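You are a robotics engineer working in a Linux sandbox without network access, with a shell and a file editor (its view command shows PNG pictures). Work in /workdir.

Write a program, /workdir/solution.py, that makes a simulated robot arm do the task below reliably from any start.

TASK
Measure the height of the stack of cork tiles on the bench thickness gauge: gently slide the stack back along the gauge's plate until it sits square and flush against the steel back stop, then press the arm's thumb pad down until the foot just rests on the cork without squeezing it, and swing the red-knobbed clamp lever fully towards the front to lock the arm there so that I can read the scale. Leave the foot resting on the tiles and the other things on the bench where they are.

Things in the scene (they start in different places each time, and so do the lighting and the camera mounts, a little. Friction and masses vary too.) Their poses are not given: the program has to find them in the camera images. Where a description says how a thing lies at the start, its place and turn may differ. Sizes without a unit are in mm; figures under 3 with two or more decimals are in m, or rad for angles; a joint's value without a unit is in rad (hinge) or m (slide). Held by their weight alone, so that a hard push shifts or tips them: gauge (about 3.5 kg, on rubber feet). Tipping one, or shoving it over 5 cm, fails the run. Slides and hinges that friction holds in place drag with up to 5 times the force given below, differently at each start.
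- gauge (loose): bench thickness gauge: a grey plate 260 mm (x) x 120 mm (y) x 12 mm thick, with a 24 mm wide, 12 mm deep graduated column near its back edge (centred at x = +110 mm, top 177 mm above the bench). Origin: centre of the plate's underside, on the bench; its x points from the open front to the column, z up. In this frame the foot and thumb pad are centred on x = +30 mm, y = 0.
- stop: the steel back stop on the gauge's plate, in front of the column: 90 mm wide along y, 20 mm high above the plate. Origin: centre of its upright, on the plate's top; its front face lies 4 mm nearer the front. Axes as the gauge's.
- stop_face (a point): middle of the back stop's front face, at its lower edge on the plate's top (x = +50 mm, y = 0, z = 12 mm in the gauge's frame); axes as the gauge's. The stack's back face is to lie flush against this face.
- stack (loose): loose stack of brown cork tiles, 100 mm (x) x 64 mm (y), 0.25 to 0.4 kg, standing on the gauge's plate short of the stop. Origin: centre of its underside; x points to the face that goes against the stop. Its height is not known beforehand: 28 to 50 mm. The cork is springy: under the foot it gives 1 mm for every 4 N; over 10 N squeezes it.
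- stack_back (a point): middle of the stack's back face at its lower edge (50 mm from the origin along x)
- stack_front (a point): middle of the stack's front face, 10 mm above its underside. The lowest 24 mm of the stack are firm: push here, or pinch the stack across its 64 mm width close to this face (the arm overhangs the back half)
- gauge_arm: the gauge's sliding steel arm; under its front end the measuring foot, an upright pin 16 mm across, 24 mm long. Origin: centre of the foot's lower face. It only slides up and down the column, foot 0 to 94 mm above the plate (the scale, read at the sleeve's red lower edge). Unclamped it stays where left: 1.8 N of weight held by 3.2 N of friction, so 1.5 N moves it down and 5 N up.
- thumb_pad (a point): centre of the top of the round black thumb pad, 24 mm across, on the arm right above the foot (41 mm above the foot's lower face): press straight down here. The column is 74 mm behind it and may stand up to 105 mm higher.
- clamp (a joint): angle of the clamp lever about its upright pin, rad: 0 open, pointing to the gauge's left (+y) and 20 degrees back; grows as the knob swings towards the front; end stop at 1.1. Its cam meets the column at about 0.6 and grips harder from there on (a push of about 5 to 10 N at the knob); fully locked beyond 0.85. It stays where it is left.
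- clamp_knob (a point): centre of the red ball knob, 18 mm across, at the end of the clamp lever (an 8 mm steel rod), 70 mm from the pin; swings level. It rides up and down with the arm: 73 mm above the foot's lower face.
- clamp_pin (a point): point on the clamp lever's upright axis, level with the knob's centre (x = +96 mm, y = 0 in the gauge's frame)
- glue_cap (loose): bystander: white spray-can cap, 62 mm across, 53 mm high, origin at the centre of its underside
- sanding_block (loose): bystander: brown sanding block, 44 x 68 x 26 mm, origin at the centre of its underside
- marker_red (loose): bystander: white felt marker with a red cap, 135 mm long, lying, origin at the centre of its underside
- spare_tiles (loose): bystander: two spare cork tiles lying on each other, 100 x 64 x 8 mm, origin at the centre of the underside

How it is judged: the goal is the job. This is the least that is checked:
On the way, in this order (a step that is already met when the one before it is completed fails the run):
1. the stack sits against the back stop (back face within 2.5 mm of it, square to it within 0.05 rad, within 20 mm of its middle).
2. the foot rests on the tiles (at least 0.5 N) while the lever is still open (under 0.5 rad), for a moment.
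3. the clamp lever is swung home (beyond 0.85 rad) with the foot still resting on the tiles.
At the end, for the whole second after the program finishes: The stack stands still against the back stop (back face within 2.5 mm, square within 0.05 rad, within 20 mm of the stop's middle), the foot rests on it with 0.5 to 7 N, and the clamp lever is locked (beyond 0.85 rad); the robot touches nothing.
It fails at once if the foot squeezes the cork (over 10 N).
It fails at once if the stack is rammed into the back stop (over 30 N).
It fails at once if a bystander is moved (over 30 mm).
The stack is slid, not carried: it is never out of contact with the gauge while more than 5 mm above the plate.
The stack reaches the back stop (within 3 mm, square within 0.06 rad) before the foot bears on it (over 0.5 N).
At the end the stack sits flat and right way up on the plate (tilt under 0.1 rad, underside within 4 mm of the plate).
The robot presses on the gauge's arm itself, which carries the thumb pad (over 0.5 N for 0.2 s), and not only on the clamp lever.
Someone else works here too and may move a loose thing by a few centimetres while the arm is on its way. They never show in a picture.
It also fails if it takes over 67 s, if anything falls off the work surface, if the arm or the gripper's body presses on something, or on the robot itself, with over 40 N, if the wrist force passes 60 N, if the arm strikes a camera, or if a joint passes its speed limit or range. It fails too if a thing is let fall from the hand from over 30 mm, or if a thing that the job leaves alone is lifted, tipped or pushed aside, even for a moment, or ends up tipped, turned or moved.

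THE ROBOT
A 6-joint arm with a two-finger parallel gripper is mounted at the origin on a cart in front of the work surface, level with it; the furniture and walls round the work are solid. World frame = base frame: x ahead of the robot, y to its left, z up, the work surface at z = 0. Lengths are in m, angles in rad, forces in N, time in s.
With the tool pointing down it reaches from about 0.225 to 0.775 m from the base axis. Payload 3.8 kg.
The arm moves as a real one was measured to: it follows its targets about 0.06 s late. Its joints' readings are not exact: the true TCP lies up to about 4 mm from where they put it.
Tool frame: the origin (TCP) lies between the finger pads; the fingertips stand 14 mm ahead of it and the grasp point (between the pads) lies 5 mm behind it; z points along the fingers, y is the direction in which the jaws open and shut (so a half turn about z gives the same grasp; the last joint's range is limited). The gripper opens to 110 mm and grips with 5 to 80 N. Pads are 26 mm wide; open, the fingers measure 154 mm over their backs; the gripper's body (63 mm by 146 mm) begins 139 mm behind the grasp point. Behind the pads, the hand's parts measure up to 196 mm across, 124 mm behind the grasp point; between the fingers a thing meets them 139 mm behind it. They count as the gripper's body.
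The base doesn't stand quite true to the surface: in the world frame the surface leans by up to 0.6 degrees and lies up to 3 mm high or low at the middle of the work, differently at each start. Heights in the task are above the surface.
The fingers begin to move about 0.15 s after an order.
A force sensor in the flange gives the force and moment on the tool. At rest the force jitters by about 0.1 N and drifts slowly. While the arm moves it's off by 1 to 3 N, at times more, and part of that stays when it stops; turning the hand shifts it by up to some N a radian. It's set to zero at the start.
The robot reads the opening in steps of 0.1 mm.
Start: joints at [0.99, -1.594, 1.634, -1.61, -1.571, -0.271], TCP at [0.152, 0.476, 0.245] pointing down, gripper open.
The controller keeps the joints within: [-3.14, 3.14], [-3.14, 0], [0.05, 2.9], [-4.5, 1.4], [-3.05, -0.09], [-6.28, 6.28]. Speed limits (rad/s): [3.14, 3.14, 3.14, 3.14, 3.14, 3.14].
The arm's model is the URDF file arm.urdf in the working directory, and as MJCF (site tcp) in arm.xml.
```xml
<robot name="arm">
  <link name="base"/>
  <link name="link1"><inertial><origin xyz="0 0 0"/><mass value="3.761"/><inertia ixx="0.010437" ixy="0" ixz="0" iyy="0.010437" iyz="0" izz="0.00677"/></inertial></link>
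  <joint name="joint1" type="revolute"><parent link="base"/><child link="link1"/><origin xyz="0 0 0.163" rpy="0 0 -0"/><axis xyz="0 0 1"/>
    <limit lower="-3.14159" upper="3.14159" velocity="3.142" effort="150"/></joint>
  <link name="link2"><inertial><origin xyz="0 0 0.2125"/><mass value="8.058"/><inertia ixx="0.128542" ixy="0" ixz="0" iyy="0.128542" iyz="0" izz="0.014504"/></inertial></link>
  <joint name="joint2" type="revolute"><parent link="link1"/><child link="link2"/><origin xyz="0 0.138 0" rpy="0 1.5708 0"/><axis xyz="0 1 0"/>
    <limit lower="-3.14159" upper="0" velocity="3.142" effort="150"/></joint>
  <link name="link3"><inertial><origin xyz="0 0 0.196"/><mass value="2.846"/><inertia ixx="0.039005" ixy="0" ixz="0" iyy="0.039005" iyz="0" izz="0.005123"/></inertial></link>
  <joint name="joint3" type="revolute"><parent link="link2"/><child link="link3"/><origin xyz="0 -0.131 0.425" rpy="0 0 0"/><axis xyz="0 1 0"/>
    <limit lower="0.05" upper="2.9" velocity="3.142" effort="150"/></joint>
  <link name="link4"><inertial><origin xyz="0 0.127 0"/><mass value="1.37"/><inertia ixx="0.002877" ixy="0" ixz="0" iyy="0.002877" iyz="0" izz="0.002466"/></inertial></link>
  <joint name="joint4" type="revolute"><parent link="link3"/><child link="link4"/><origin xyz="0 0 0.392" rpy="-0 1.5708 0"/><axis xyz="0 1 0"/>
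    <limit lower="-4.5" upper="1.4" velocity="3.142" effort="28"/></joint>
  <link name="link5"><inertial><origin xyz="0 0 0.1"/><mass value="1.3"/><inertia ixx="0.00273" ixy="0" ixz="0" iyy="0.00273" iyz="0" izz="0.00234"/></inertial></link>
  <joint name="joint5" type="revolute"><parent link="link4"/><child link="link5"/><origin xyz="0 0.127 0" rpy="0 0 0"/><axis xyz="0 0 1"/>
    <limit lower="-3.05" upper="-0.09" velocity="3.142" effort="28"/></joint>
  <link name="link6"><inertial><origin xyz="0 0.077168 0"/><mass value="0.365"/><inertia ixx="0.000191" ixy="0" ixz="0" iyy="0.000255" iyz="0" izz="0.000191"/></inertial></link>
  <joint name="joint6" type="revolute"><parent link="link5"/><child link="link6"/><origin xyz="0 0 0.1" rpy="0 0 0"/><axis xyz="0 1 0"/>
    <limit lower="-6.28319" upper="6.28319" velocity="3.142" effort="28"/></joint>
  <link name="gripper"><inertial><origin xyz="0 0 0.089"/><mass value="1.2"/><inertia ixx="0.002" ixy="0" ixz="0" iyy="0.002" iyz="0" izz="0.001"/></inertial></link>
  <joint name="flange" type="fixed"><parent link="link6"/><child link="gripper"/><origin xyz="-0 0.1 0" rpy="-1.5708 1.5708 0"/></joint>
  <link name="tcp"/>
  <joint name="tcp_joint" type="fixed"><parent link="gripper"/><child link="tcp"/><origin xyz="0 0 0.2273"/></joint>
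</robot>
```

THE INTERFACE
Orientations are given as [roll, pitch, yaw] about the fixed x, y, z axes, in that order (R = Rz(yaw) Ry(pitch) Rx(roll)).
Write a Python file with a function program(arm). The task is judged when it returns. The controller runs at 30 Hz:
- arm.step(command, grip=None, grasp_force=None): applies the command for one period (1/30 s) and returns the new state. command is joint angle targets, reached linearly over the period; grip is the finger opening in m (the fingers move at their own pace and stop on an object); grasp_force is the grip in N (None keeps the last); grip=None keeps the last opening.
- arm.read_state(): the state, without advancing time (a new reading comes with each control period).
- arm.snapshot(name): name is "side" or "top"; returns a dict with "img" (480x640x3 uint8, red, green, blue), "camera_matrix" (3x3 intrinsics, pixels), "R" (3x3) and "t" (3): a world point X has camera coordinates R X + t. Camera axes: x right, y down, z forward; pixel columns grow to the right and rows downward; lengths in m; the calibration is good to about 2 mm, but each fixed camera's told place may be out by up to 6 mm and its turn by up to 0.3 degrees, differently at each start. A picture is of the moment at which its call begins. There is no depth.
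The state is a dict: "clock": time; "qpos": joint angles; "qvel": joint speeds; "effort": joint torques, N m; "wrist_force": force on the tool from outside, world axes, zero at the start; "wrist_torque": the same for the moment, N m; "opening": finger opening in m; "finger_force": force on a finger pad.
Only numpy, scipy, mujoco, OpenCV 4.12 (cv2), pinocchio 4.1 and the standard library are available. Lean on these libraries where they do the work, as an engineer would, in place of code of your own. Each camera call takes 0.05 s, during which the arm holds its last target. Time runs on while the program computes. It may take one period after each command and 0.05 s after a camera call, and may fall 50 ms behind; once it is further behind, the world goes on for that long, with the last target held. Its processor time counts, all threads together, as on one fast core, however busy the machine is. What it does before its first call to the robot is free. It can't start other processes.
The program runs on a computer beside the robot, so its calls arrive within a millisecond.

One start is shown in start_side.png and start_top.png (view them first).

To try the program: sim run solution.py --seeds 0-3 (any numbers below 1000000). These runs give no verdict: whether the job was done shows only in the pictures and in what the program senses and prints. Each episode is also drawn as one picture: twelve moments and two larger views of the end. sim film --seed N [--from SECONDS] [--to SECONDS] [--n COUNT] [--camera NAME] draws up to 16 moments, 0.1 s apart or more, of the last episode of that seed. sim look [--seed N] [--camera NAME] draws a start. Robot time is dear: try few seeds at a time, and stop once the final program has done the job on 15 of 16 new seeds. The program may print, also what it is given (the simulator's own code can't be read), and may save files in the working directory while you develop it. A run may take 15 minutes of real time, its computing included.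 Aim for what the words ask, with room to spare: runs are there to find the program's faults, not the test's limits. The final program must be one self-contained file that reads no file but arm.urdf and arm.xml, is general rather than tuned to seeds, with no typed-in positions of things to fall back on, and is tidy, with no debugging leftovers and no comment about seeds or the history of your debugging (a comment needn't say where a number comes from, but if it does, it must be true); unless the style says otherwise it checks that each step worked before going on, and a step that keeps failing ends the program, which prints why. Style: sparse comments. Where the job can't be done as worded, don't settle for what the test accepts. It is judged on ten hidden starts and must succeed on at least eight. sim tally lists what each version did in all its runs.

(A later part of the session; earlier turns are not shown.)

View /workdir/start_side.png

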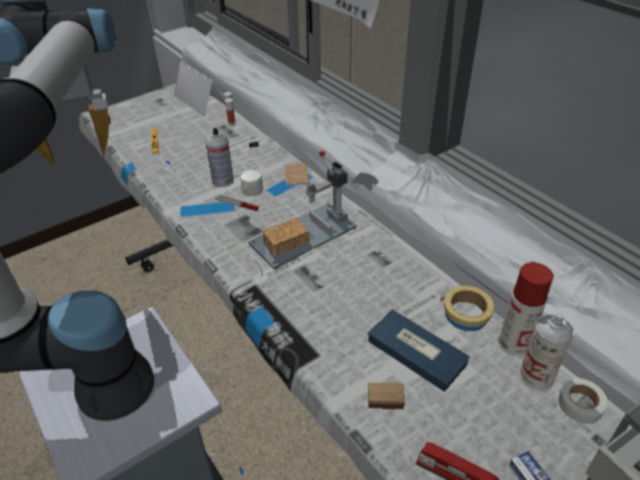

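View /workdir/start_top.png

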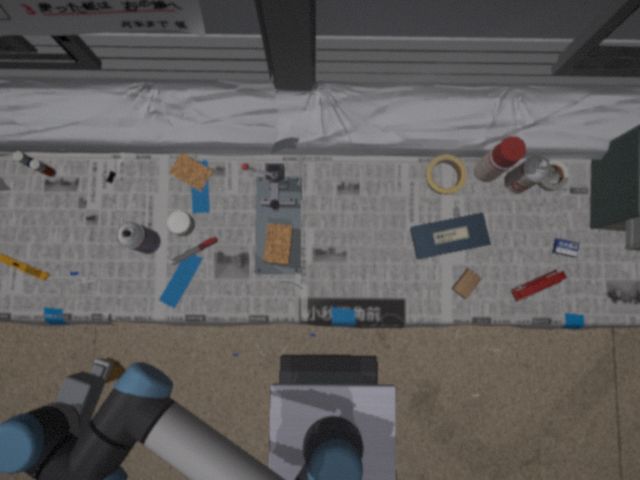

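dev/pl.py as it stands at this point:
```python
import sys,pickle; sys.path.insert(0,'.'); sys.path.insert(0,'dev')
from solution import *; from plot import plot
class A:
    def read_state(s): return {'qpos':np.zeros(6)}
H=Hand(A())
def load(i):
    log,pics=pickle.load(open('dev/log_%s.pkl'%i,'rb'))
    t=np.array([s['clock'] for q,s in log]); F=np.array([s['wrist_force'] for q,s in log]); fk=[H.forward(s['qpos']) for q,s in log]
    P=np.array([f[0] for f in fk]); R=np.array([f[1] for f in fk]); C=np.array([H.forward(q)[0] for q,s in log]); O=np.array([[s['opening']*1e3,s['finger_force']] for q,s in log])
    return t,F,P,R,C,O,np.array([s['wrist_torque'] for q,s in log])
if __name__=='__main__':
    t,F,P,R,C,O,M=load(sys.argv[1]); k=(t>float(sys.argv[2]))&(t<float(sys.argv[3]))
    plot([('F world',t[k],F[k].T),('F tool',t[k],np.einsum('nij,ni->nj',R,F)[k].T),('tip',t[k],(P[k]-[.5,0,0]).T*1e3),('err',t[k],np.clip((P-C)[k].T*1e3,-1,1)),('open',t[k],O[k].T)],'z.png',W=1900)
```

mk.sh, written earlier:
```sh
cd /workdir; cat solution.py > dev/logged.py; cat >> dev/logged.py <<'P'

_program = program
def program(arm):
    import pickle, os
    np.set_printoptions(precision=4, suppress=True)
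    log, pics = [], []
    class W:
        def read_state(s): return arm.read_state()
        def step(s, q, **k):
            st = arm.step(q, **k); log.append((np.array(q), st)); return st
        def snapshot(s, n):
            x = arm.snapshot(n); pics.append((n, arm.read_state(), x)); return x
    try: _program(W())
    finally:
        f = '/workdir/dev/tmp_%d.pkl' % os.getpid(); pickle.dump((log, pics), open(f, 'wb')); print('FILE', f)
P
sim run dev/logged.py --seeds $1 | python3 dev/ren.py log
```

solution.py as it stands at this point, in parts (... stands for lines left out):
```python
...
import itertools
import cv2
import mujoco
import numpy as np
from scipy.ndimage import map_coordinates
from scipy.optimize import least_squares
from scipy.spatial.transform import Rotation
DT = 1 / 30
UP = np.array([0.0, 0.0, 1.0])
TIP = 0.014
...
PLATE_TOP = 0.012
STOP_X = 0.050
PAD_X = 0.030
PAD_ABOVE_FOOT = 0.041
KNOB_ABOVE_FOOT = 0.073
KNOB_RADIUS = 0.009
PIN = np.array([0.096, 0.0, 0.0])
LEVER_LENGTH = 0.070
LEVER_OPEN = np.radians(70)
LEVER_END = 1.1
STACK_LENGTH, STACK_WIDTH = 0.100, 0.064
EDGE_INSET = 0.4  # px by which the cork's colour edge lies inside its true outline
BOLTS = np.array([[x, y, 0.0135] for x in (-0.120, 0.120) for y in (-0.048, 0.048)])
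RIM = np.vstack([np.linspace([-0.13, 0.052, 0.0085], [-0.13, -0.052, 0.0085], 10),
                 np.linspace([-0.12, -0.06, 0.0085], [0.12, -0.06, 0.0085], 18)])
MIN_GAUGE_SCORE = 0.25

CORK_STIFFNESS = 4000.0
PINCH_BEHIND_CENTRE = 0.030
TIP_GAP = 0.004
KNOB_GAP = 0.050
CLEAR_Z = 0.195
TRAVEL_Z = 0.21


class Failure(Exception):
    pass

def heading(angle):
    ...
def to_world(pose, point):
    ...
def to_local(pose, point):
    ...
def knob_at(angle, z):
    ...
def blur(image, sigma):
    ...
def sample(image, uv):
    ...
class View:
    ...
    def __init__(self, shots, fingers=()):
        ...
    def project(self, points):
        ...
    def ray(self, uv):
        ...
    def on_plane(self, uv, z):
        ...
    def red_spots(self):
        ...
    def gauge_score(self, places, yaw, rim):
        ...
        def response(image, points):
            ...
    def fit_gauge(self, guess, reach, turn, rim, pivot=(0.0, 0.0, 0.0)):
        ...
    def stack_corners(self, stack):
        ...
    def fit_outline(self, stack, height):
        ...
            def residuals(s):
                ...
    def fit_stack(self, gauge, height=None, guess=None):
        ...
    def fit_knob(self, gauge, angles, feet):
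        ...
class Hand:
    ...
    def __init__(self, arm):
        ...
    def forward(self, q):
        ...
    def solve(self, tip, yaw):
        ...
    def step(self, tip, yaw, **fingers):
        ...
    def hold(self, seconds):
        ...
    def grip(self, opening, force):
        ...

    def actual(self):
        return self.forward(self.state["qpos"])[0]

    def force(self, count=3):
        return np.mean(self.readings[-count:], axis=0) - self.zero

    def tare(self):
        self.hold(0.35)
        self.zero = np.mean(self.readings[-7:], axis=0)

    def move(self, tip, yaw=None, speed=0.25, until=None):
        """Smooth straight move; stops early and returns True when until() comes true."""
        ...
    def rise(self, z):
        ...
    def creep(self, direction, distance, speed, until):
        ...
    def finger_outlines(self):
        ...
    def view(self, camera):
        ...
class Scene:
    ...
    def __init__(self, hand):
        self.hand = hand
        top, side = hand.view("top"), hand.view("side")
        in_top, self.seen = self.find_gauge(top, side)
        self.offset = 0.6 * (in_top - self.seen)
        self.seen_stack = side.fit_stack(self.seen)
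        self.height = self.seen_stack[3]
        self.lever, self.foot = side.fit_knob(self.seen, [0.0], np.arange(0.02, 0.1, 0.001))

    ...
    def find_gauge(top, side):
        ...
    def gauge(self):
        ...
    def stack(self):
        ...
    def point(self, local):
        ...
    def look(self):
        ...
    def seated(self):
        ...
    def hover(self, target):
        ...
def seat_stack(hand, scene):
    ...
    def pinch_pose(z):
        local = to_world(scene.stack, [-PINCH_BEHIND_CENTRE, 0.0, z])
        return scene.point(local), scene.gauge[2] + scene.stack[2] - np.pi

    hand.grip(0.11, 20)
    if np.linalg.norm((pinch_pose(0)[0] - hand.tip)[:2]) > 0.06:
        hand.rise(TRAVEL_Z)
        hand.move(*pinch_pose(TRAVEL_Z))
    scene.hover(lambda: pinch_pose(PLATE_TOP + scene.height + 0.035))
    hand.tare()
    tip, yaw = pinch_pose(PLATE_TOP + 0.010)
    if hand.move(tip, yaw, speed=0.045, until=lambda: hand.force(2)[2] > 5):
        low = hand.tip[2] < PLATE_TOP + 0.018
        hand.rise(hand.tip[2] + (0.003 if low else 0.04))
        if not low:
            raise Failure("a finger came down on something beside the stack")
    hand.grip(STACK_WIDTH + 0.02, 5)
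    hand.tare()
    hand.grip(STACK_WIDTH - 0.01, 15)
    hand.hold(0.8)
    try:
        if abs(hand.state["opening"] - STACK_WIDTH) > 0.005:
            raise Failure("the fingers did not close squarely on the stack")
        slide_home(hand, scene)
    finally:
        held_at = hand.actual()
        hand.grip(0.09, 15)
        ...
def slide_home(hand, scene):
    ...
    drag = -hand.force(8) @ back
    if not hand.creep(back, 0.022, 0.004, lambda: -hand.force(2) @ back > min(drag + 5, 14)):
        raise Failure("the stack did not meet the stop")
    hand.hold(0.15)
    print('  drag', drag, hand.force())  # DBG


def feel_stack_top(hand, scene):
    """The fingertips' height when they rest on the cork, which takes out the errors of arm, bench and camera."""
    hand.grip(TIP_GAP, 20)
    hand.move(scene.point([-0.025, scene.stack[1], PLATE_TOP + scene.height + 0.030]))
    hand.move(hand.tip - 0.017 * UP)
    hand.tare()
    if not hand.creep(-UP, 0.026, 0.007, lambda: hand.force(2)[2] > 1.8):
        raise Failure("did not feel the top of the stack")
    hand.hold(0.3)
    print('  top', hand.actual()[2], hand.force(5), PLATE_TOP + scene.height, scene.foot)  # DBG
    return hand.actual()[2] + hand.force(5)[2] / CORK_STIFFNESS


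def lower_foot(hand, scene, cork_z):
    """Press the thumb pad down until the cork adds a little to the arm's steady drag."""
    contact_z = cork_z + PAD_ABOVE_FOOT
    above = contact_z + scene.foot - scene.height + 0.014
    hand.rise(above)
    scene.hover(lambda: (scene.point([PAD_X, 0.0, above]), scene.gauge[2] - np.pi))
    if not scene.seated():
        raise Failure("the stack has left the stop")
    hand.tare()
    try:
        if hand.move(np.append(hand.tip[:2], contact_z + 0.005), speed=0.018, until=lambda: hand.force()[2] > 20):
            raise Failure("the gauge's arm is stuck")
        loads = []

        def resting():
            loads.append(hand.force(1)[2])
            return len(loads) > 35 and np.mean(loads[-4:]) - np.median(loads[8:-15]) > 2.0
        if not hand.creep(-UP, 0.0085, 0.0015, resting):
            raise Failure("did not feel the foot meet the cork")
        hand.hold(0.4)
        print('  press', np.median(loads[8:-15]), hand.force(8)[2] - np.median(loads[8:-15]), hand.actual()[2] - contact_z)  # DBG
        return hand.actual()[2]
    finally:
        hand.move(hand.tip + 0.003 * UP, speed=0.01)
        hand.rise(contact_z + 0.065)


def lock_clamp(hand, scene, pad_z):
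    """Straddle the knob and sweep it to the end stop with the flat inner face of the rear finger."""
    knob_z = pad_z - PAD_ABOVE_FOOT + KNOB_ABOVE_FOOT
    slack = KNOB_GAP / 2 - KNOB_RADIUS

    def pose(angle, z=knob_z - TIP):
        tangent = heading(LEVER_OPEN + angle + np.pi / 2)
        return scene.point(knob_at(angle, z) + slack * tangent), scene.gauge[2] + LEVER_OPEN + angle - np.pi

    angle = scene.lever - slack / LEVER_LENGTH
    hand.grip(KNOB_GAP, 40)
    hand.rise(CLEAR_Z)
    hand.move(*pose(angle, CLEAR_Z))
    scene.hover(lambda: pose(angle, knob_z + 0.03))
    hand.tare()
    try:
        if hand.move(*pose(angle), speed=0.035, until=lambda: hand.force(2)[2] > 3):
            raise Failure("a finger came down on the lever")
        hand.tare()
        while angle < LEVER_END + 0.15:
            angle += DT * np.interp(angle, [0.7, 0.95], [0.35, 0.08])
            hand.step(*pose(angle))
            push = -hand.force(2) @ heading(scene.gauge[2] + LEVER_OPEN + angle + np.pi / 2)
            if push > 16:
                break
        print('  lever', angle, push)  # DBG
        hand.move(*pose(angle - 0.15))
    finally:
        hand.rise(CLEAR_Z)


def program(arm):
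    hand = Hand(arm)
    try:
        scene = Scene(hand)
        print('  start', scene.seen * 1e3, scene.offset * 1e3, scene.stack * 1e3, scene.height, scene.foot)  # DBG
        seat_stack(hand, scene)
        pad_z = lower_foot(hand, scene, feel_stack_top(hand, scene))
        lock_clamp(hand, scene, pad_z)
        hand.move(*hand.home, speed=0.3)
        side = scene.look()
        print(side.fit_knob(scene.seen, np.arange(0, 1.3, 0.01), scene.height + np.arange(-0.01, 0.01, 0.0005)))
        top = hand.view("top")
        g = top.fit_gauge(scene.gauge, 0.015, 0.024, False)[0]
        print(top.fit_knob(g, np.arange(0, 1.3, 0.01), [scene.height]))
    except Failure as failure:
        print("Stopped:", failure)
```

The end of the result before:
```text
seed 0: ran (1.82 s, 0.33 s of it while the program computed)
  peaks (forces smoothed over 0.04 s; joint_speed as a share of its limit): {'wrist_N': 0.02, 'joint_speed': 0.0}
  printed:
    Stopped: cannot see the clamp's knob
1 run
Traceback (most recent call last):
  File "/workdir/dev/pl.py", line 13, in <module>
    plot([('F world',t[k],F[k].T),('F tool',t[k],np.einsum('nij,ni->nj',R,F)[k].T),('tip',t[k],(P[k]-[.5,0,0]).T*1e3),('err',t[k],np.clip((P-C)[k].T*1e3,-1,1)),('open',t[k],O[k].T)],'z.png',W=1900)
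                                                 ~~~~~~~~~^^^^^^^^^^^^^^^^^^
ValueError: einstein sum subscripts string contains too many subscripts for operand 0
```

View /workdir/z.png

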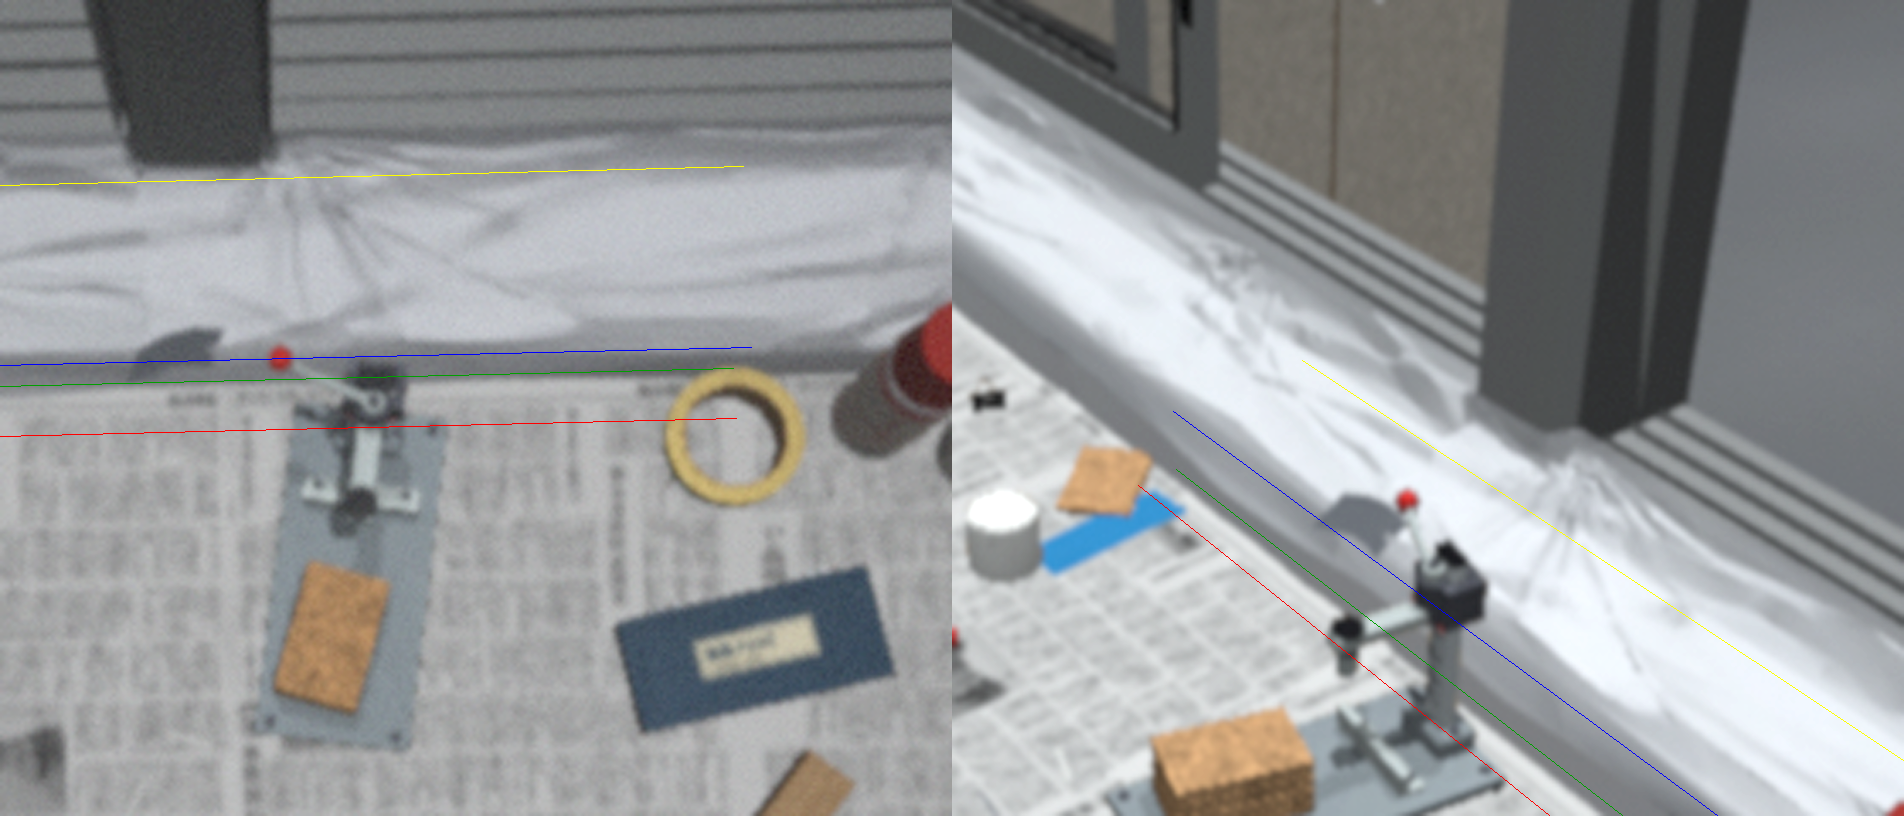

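```bash
cd /workdir; cat > dev/kn.py <<'E'
import sys,pickle,time; sys.path.insert(0,'.')
from solution import *
np.set_printoptions(precision=3,suppress=True,linewidth=200)
for i in range(16):
    d=pickle.load(open('dev/snap_%d.pkl'%i,'rb'))
    T,S=[View([x[n] for x in d]) for n in('top','side')]
    gt,gs=Scene.find_gauge(T,S)
    a,f=S.fit_knob(gs,np.arange(-.2,.5,.01),np.arange(.02,.11,.001))
    print(i,round(a,2),round(f,3),T.fit_knob(gt,np.arange(-.2,.5,.01),[f]),S.fit_stack(gs)[3].round(3))
E
python3 dev/kn.py
```

```text
0 0.16 0.09 [0.15 0.09] 0.039
1 0.14 0.071 [0.12  0.071] 0.039
2 0.11 0.087 [0.11  0.087] 0.035
3 0.09 0.074 [0.09  0.074] 0.041
4 0.19 0.085 [0.18  0.085] 0.047
5 0.14 0.095 [0.15  0.095] 0.028
6 0.0 0.077 [-0.01   0.077] 0.042
7 0.07 0.085 [0.07  0.085] 0.044
8 0.06 0.082 [0.04  0.082] 0.03
9 0.09 0.081 [0.09  0.081] 0.027
10 0.17 0.093 [0.16  0.093] 0.037
11 0.08 0.087 [0.1   0.087] 0.048
12 0.03 0.091 [0.02  0.091] 0.046
13 0.05 0.092 [0.05  0.092] 0.047
14 0.19 0.083 [0.17  0.083] 0.037
15 0.19 0.092 [0.12  0.092] 0.036
```

```bash
cd /workdir; sed -i 's/side.fit_knob(self.seen, \[0.0\], np.arange(0.02, 0.1, 0.001))/side.fit_knob(self.seen, np.arange(0, 0.5, 0.02), np.arange(0.03, 0.1, 0.001))/' solution.py; bash dev/mk.sh 0; python3 dev/pl.py 0 0 70
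```

View /workdir/z.png

```text
seed 0: ran (41.11 s, 1.24 s of it while the program computed)
  peaks (forces smoothed over 0.04 s; joint_speed as a share of its limit): {'wrist_N': 20.87, 'joint_speed': 0.48}
  printed:
      start [ 578.0954  -65.8836 -290.6667] [ 5.0667 -0.4    -4.2667] [-37.7654   9.1002  64.6706] 0.03891928708891273 0.09000000000000005
      look 3.7 0.6 [ 578.9  -65.7 -294.2] [-38.4   8.4  70.6] 61
      drag 1.4369763374177627 [-8.1781  1.4783  3.903 ]
      look 11.5 0.59 [ 578.9  -65.7 -294.2] [ -0.6   0.6 -17.1] 65
      sideways -0.0005835422950664099
      top 0.050604781650588175 [-1.0004 -0.2076  3.1828] 0.05091928708891273 0.09000000000000005
      look 15.8 0.62 [ 578.4  -65.1 -292.4] [ -0.1   0.5 -18.3] 85
      press 1.866731951929358 2.2523883398060125 -0.0008697664926350102
      look 26.7 0.59 [ 577.5  -66.  -288.9] [  0.6   1.1 -22.2] 78
      lever 1.250980480359331 12.818600060648052
      look 39.4 0.57 [ 576.1  -67.2 -290.7] [ -0.3   0.1 -26.6] 77
    [1.11   0.0419]
    [1.08   0.0389]
seed 0 drawn, picture: /workdir/pics/film_21_0.png
1 run
```

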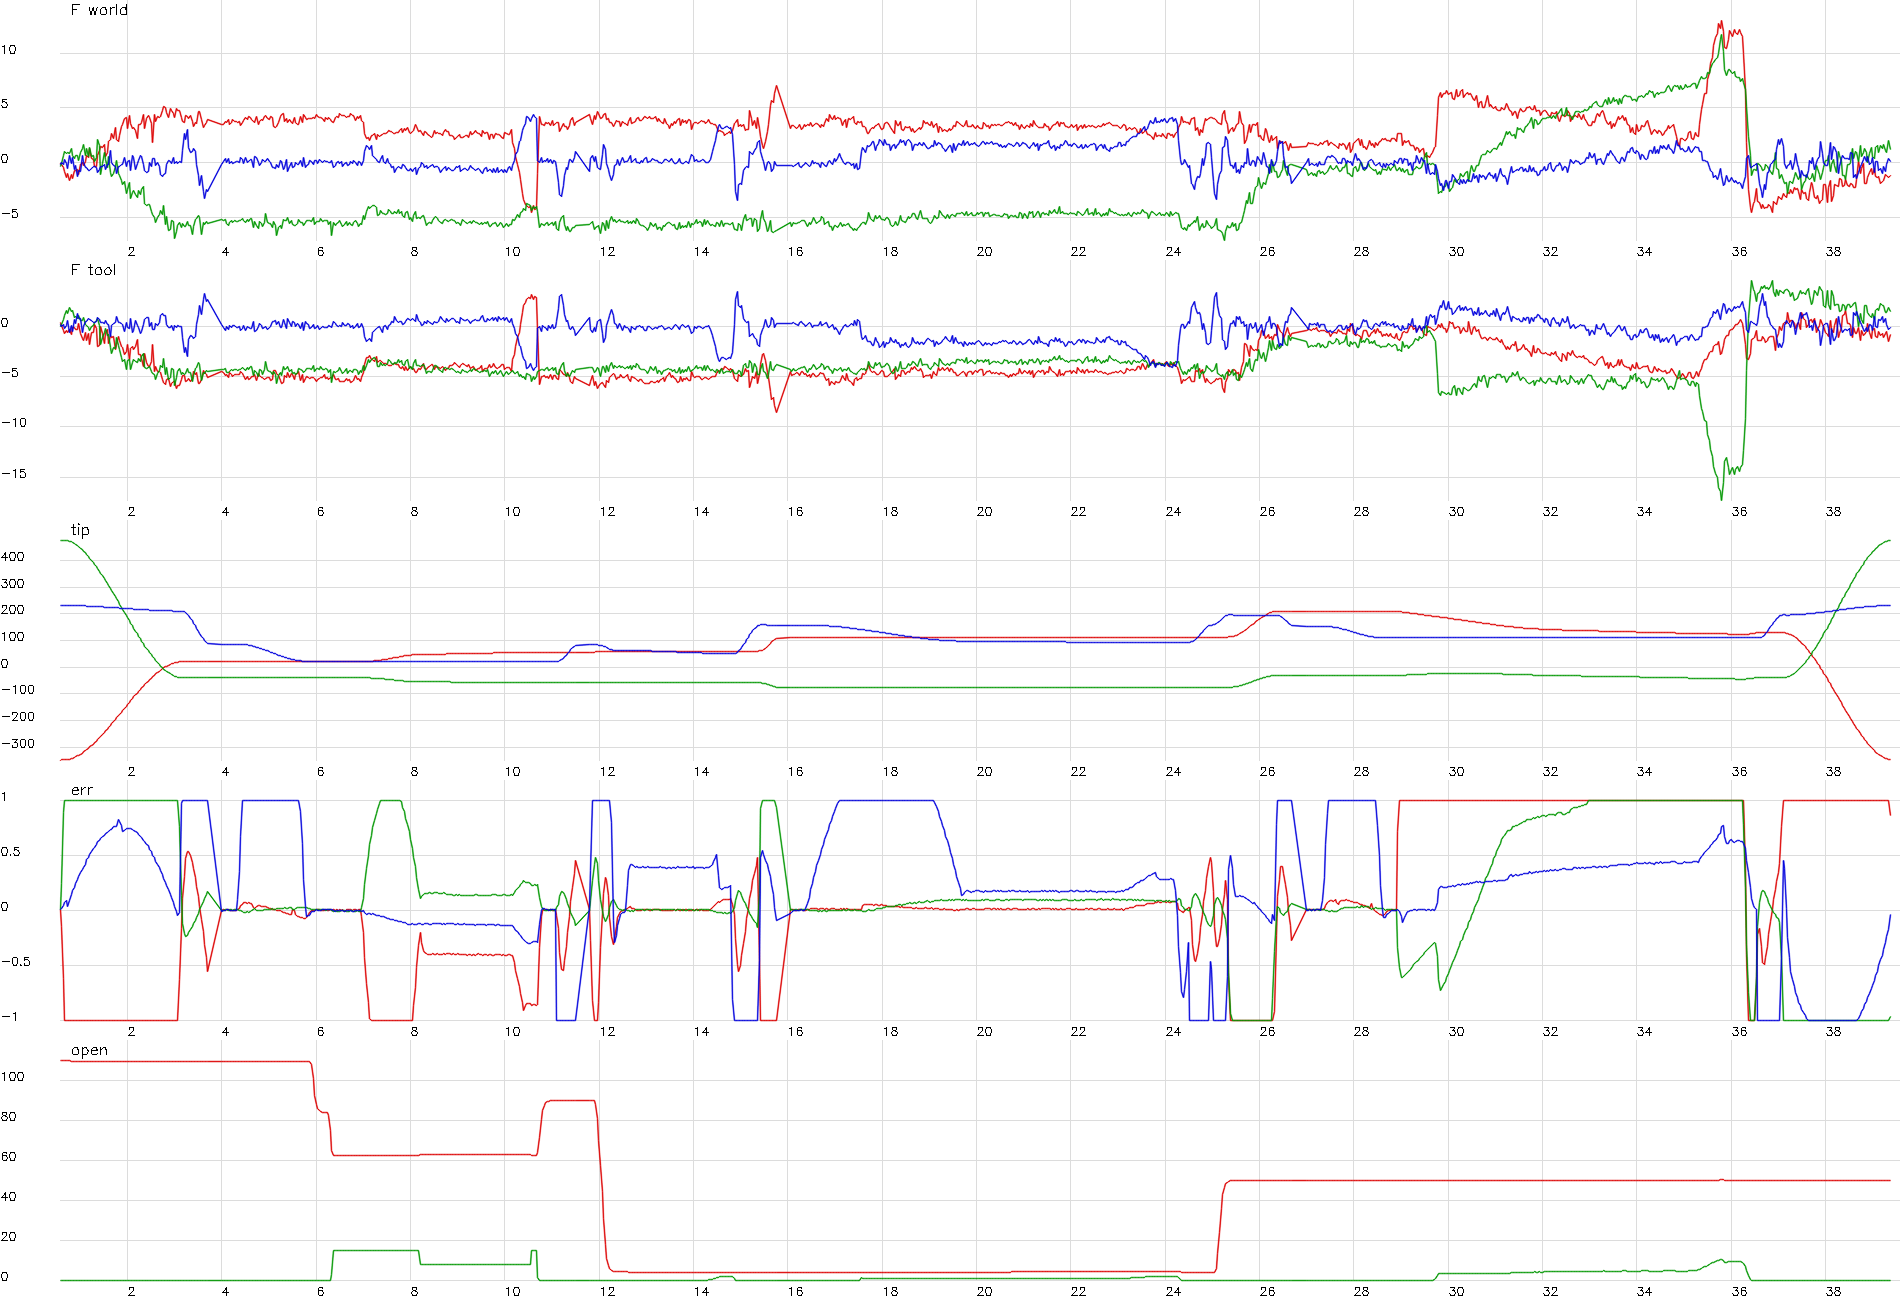

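```bash
cd /workdir; cat > dev/pl2.py <<'E'
import sys; sys.path.insert(0,'dev')
from pl import *
pan=[]
for i in sys.argv[1:]:
    t,F,P,R,C,O,M=load(i); Ft=np.einsum('nij,ni->nj',R,F)
    v=np.r_[0,np.diff(C[:,2])]*30
    k=np.nonzero(np.abs(v+.0015)<2e-5)[0]; k=k[k>300]; k=np.arange(k[0]-120,k[-1]+30)
    pan.append(('press %s Fz, finger'%i,t[k],[F[k,2],O[k,1]*2]))
    k=np.nonzero((np.abs(O[:,0]-50)<3)&(O[:,1]>0))[0]; k=np.arange(k[0]-40,k[-1]+15)
    pan.append(('lever %s Ftool, finger'%i,t[k],[*(Ft[k]-Ft[k[:20]].mean(0)).T,O[k,1]*2]))
plot(pan,'z.png',W=1800,H=max(200,min(450,1500//len(pan))))
E
python3 dev/pl2.py 0
```

View /workdir/z.png

View /workdir/pics/film_21_0.png

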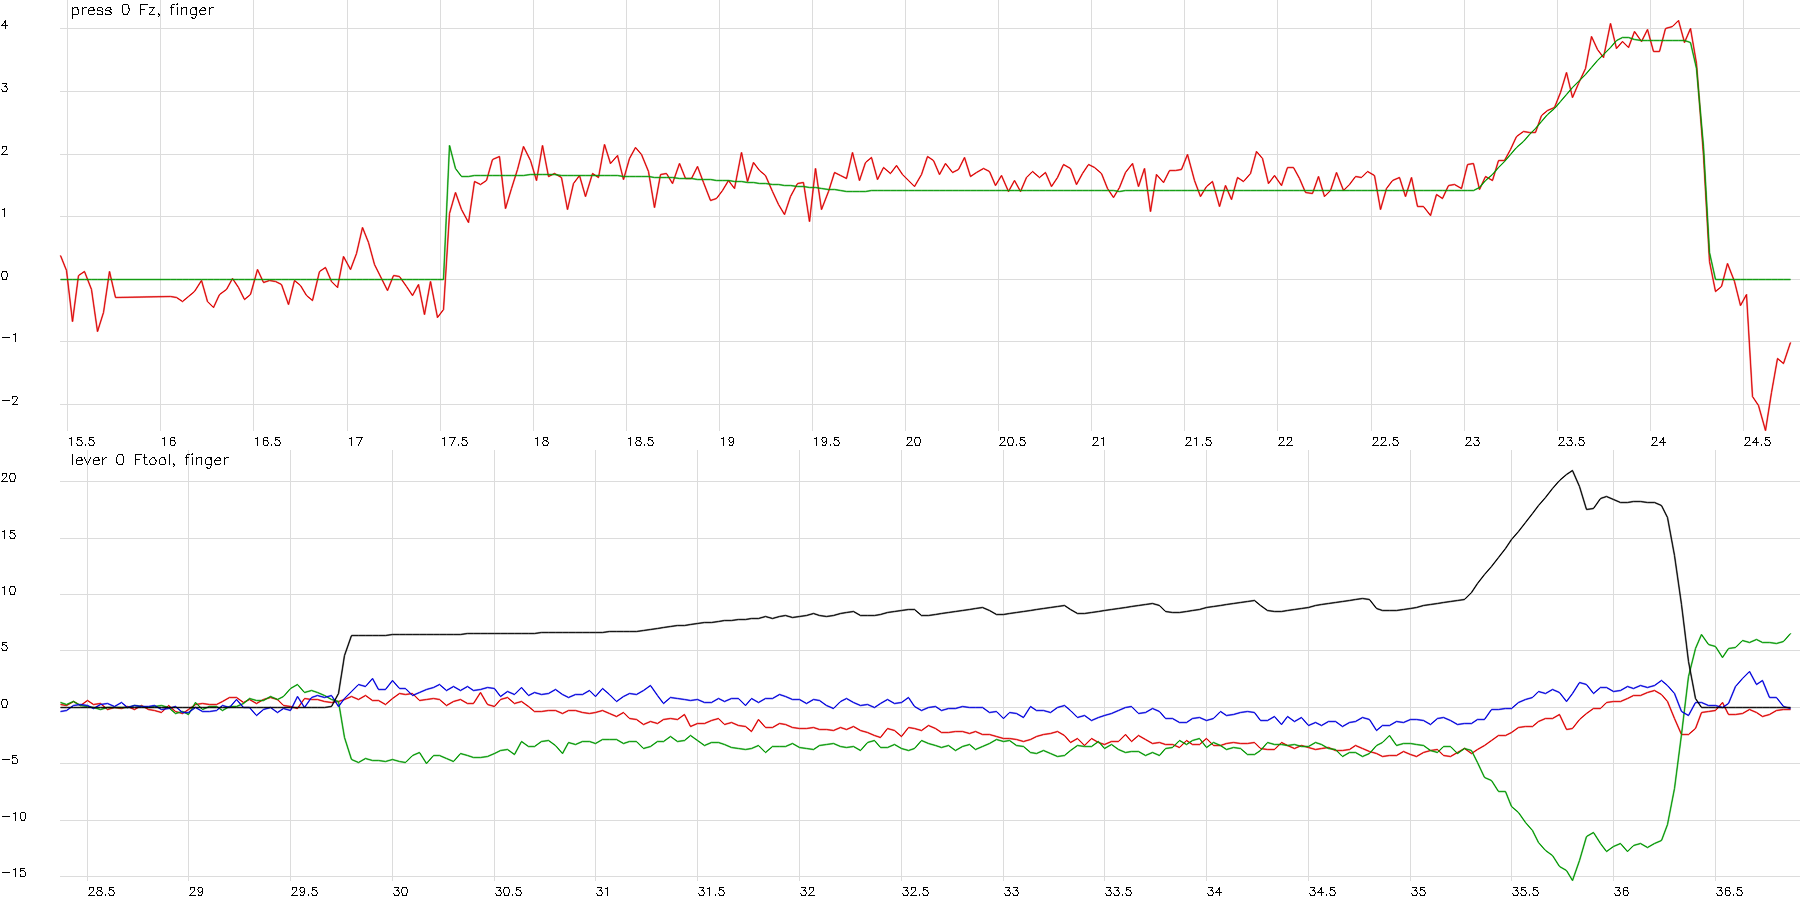

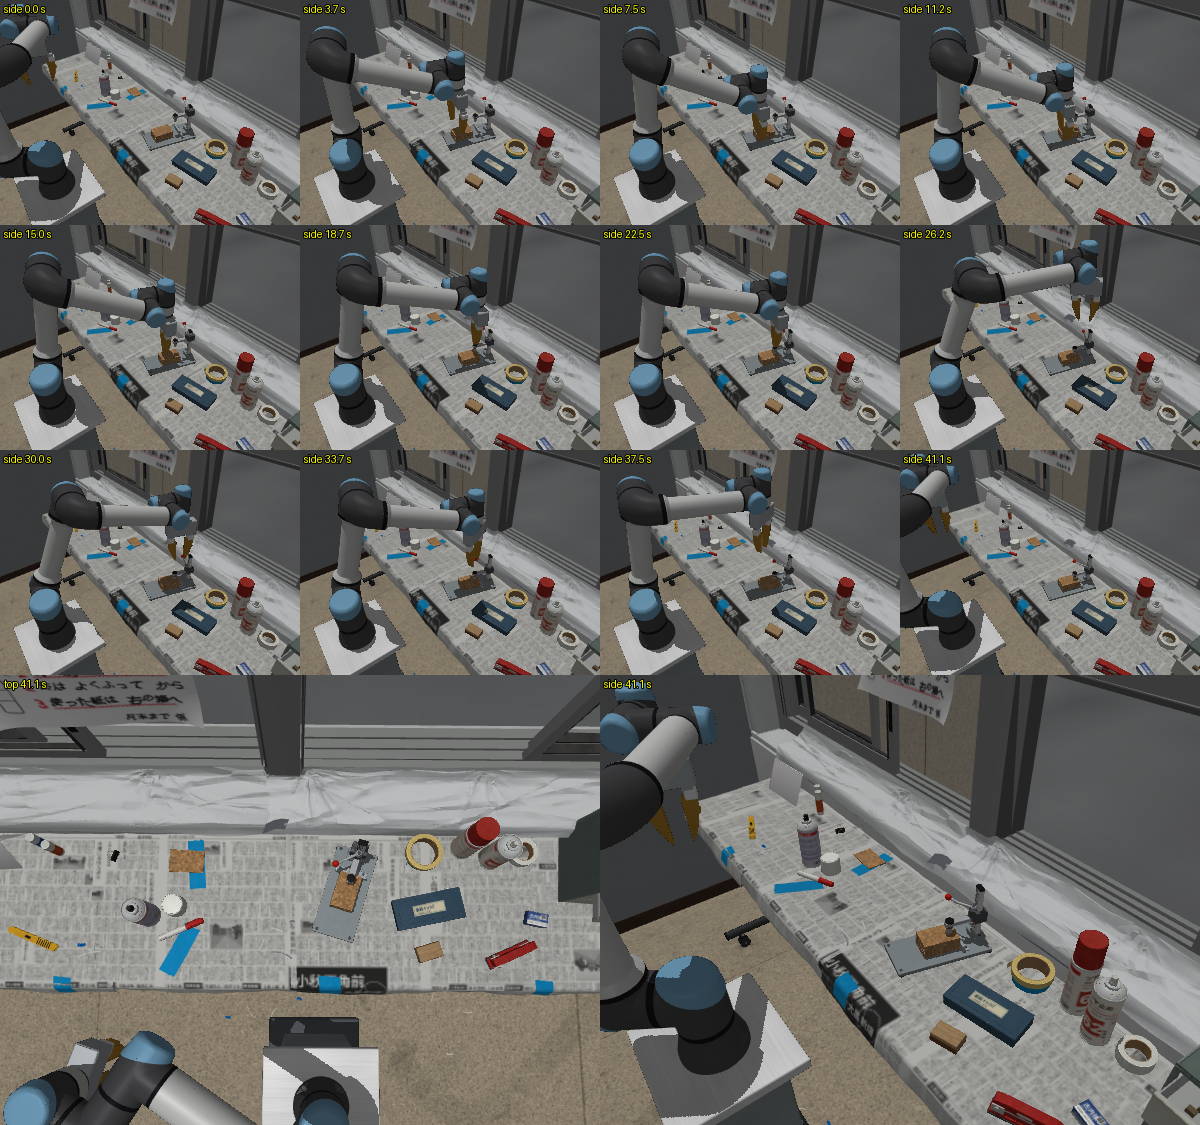

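```bash
cd /workdir; python3 - <<'E'
s=open('solution.py').read()
s=s.replace('''    def tare(self):''','''    def load(self):
        """Total force on the two pads; unlike the wrist's, its zero does not wander."""
        return 2 * self.state["finger_force"]

    def tare(self):''')
s=s.replace("hand.grip(0.09, 15)","hand.grip(0.09, 8)").replace("CLEAR_Z = 0.195","CLEAR_Z = 0.2")
s=s[:s.index('def feel_stack_top')]
s+='''def feel_stack_top(hand, scene):
    """The fingertips' height when they rest on the cork, which takes out the errors of arm, bench and camera."""
    hand.grip(TIP_GAP, 40)
    hand.move(scene.point([-0.025, scene.stack[1], PLATE_TOP + scene.height + 0.030]))
    hand.move(hand.tip - 0.017 * UP)
    hand.tare()
    if not hand.creep(-UP, 0.026, 0.007, lambda: hand.load() > 0.8 or hand.force()[2] > 4):
        raise Failure("did not feel the top of the stack")
    hand.hold(0.2)
    print('  top', hand.actual()[2], hand.load(), PLATE_TOP + scene.height, scene.foot)  # DBG
    return hand.actual()[2] + hand.load() / CORK_STIFFNESS


def lower_foot(hand, scene):
    """Press the thumb pad down until the cork adds a little to the arm's steady drag; gives the pad's height."""
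    contact_z = feel_stack_top(hand, scene) + PAD_ABOVE_FOOT
    above = contact_z + scene.foot - scene.height + 0.014
    hand.rise(above)
    scene.hover(lambda: (scene.point([PAD_X, 0.0, above]), scene.gauge[2] - np.pi))
    if not scene.seated():
        raise Failure("the stack has left the stop")
    hand.tare()
    try:
        if hand.move(np.append(hand.tip[:2], contact_z + 0.005), speed=0.018, until=lambda: hand.force()[2] > 22):
            raise Failure("the gauge's arm is stuck")
        hand.creep(-UP, 0.001, 0.002, lambda: False)
        drag, wrist_drag = hand.load(), hand.force(8)[2]
        if drag < 0.5:
            raise Failure("the fingertips missed the thumb pad")
        if not hand.creep(-UP, 0.008, 0.002,
                          lambda: hand.load() > drag + FOOT_FORCE - 0.5 or hand.force(4)[2] > wrist_drag + 5):
            raise Failure("did not feel the foot meet the cork")
        hand.hold(0.4)
        print('  press', drag, hand.load() - drag, hand.force(8)[2] - wrist_drag, hand.actual()[2] - contact_z)  # DBG
        return hand.actual()[2]
    finally:
        hand.move(hand.tip + 0.003 * UP, speed=0.01)
        hand.rise(CLEAR_Z)


def lock_clamp(hand, scene, pad_z):
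    """Straddle the knob and sweep it to the end stop with the flat inner face of the rear finger."""
    sweep_z = pad_z - PAD_ABOVE_FOOT + KNOB_ABOVE_FOOT - TIP
    slack = KNOB_GAP / 2 - KNOB_RADIUS

    def pose(angle, z):
        tangent = heading(LEVER_OPEN + angle + np.pi / 2)
        return scene.point(knob_at(angle, z) + slack * tangent), scene.gauge[2] + LEVER_OPEN + angle - np.pi

    angle = scene.lever - slack / LEVER_LENGTH
    hand.grip(KNOB_GAP, 40)
    hand.move(*pose(angle, CLEAR_Z))
    scene.hover(lambda: pose(angle, sweep_z + 0.04))
    hand.tare()
    try:
        if hand.move(*pose(angle, sweep_z), speed=0.035, until=lambda: hand.load() > 0.5 or hand.force()[2] > 3):
            raise Failure("a finger came down on the lever")
        hand.tare()
        while hand.load() < 1:
            angle += 0.2 * DT
            hand.step(*pose(angle, sweep_z))
            if angle > scene.lever + 0.25 or np.linalg.norm(hand.force()) > 10:
                raise Failure("the finger missed the knob")
        lead, sag, loads = angle - scene.lever, 0.0, []
        while angle - lead < LEVER_END + 0.15:
            angle += DT * np.interp(angle - lead, [0.85, 1.0], [0.3, 0.06])
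            # Bear down a little on the knob, so that the finger's friction cannot lift the foot.
            sag = np.clip(sag + 1.5e-5 * (1.0 - hand.force()[2]), -0.001, 0.001)
            hand.step(*pose(angle, sweep_z - sag))
            loads.append(hand.load())
            at_end = angle - lead > 0.95 and len(loads) > 20 and loads[-1] > max(loads[-20:-8]) + 2
            if at_end or loads[-1] > 25:
                break
        print('  lever', scene.lever, lead, angle - lead, loads[15], max(loads), sag)  # DBG
        hand.move(*pose(angle - 0.15, sweep_z - sag))
    finally:
        hand.rise(CLEAR_Z)


def program(arm):
    hand = Hand(arm)
    try:
        scene = Scene(hand)
        print('  start', scene.seen * 1e3, scene.offset * 1e3, scene.stack * 1e3, scene.height, scene.foot)  # DBG
        seat_stack(hand, scene)
        pad_z = lower_foot(hand, scene)
        lock_clamp(hand, scene, pad_z)
        hand.move(*hand.home, speed=0.3)
        side = scene.look()
        print(side.fit_knob(scene.seen, np.arange(0, 1.3, 0.01), scene.height + np.arange(-0.01, 0.01, 0.0005)))
        top = hand.view("top")
        g = top.fit_gauge(scene.gauge, 0.015, 0.024, False)[0]
        st = top.fit_stack(g, scene.height)
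        print(top.fit_knob(g, np.arange(0, 1.3, 0.01), [scene.height]), to_local(g, [*st[:2], 0]), st[2] - g[2])
    except Failure as failure:
        print("Stopped:", failure)
'''
s=s.replace("PINCH_BEHIND_CENTRE = 0.030","FOOT_FORCE = 3.0\nPINCH_BEHIND_CENTRE = 0.030")
open('solution.py','w').write(s)
E
sed -i 's/np.abs(v+.0015)/np.abs(v+.002)/' dev/pl2.py
bash dev/mk.sh 1-4; python3 dev/pl2.py 1 2 3 4
```

View /workdir/z.png

```text
seed 1: ran (38.67 s, 1.37 s of it while the program computed)
  peaks (forces smoothed over 0.04 s; joint_speed as a share of its limit): {'wrist_N': 9.87, 'joint_speed': 0.59}
  printed:
      start [578.4836 112.5622 264.8889] [-3.5333  8.1333  2.1333] [ -61.2448    8.8308 -187.1414] 0.03922075307899455 0.07100000000000004
      look 3.3 0.5 [578.9 112.6 265.8] [ -61.8    9.1 -173. ] 61
      drag 0.20842913688506115 [-6.1299 -3.676  -0.2818]
      look 11.9 0.6 [578.6 112.5 264. ] [-1.4  0.5 -5.1] 58
      sideways -0.0006502362992072733
      top 0.0489290135125596 1.6739180590957403 0.051220753078994555 0.07100000000000004
      look 16.3 0.56 [578.9 112.7 264.9] [ -0.8   0.4 -12.5] 76
      press 1.4305365504696965 2.7347520322655328 2.982479075307519 -0.0015605451740292042
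      look 25.3 0.59 [578.6 112.5 264. ] [ -0.8   0.4 -10.4] 69
      lever 0.14 0.024761904761904735 1.1372828866875857 4.822343811392784 9.40142847597599 -0.0002456654967785734
      look 36.9 0.6 [578.6 112.5 264. ] [ -0.5   0.4 -13.7] 71
    [1.13   0.0417]
    [1.1    0.0392] [0.0009 0.     0.    ] -0.02158049331259529
seed 2: ran (13.03 s, 0.87 s of it while the program computed)
  peaks (forces smoothed over 0.04 s; joint_speed as a share of its limit): {'wrist_N': 7.75, 'joint_speed': 0.3}
  printed:
      start [ 597.0031  -28.9982 -236.4444] [ 0.3333 -3.4667 -4.8   ] [-48.2952  -7.6209 -11.8936] 0.034664741523022395 0.08700000000000005
      look 3.9 0.6 [ 597.2  -28.7 -237.3] [-48.4  -8.3 -13.3] 63
      drag 0.8522515489037326 [-6.7196  0.7923  2.7847]
      look 11.5 0.62 [ 597.2  -28.7 -237.3] [ -0.2   4.6 -50.5] 62
    Stopped: the stack is not flush with the stop
seed 3: ran (13.02 s, 0.62 s of it while the program computed)
  peaks (forces smoothed over 0.04 s; joint_speed as a share of its limit): {'wrist_N': 10.54, 'joint_speed': 0.34}
  printed:
      start [523.0385 -38.9748  54.2222] [ 0.4667  0.9333 -2.6667] [ -52.4896   -0.1685 -101.6264] 0.04147874571668056 0.07400000000000004
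      look 3.5 0.74 [523.7 -38.4  49.8] [-54.2  -2.1 -75.7] 62
      drag 2.5546598449455393 [-8.8637 -0.0498  6.7749]
      look 11.4 0.68 [523.7 -38.3  51.6] [-1.3 -5.5 62.7] 61
    Stopped: the stack is not flush with the stop
seed 4: ran (17.01 s, 0.78 s of it while the program computed)
  peaks (forces smoothed over 0.04 s; joint_speed as a share of its limit): {'wrist_N': 7.2, 'joint_speed': 0.27}
  printed:
      start [ 533.4692  134.5289 -258.6667] [-1.4667  1.5333  2.1333] [-60.728   15.7232  13.6578] 0.04689220398518885 0.08500000000000005
      look 2.9 0.55 [ 535.1  134.6 -257.8] [-62.6  14.9  14.9] 65
      drag 0.5057259244356334 [-7.6748  0.5531  1.7388]
      look 11.5 0.56 [ 534.5  134.5 -254.2] [ -1.2   1.2 -24.7] 62
      sideways -0.0008524014568471435
      top 0.05938369343919169 1.5760853444226086 0.05889220398518885 0.08500000000000005
      look 15.4 0.55 [ 534.4  134.6 -254.2] [ -0.7   1.  -39.3] 79
    Stopped: the stack has left the stop
seed 1 drawn, picture: /workdir/pics/film_25_1.png
seed 2 drawn, picture: /workdir/pics/film_25_2.png
seed 3 drawn, picture: /workdir/pics/film_25_3.png
seed 4 drawn, picture: /workdir/pics/film_25_4.png
4 run
Traceback (most recent call last):
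  File "/workdir/dev/pl2.py", line 7, in <module>
    k=np.nonzero(np.abs(v+.002)<2e-5)[0]; k=k[k>300]; k=np.arange(k[0]-120,k[-1]+30)
                                                                  ~^^^
IndexError: index 0 is out of bounds for axis 0 with size 0
```

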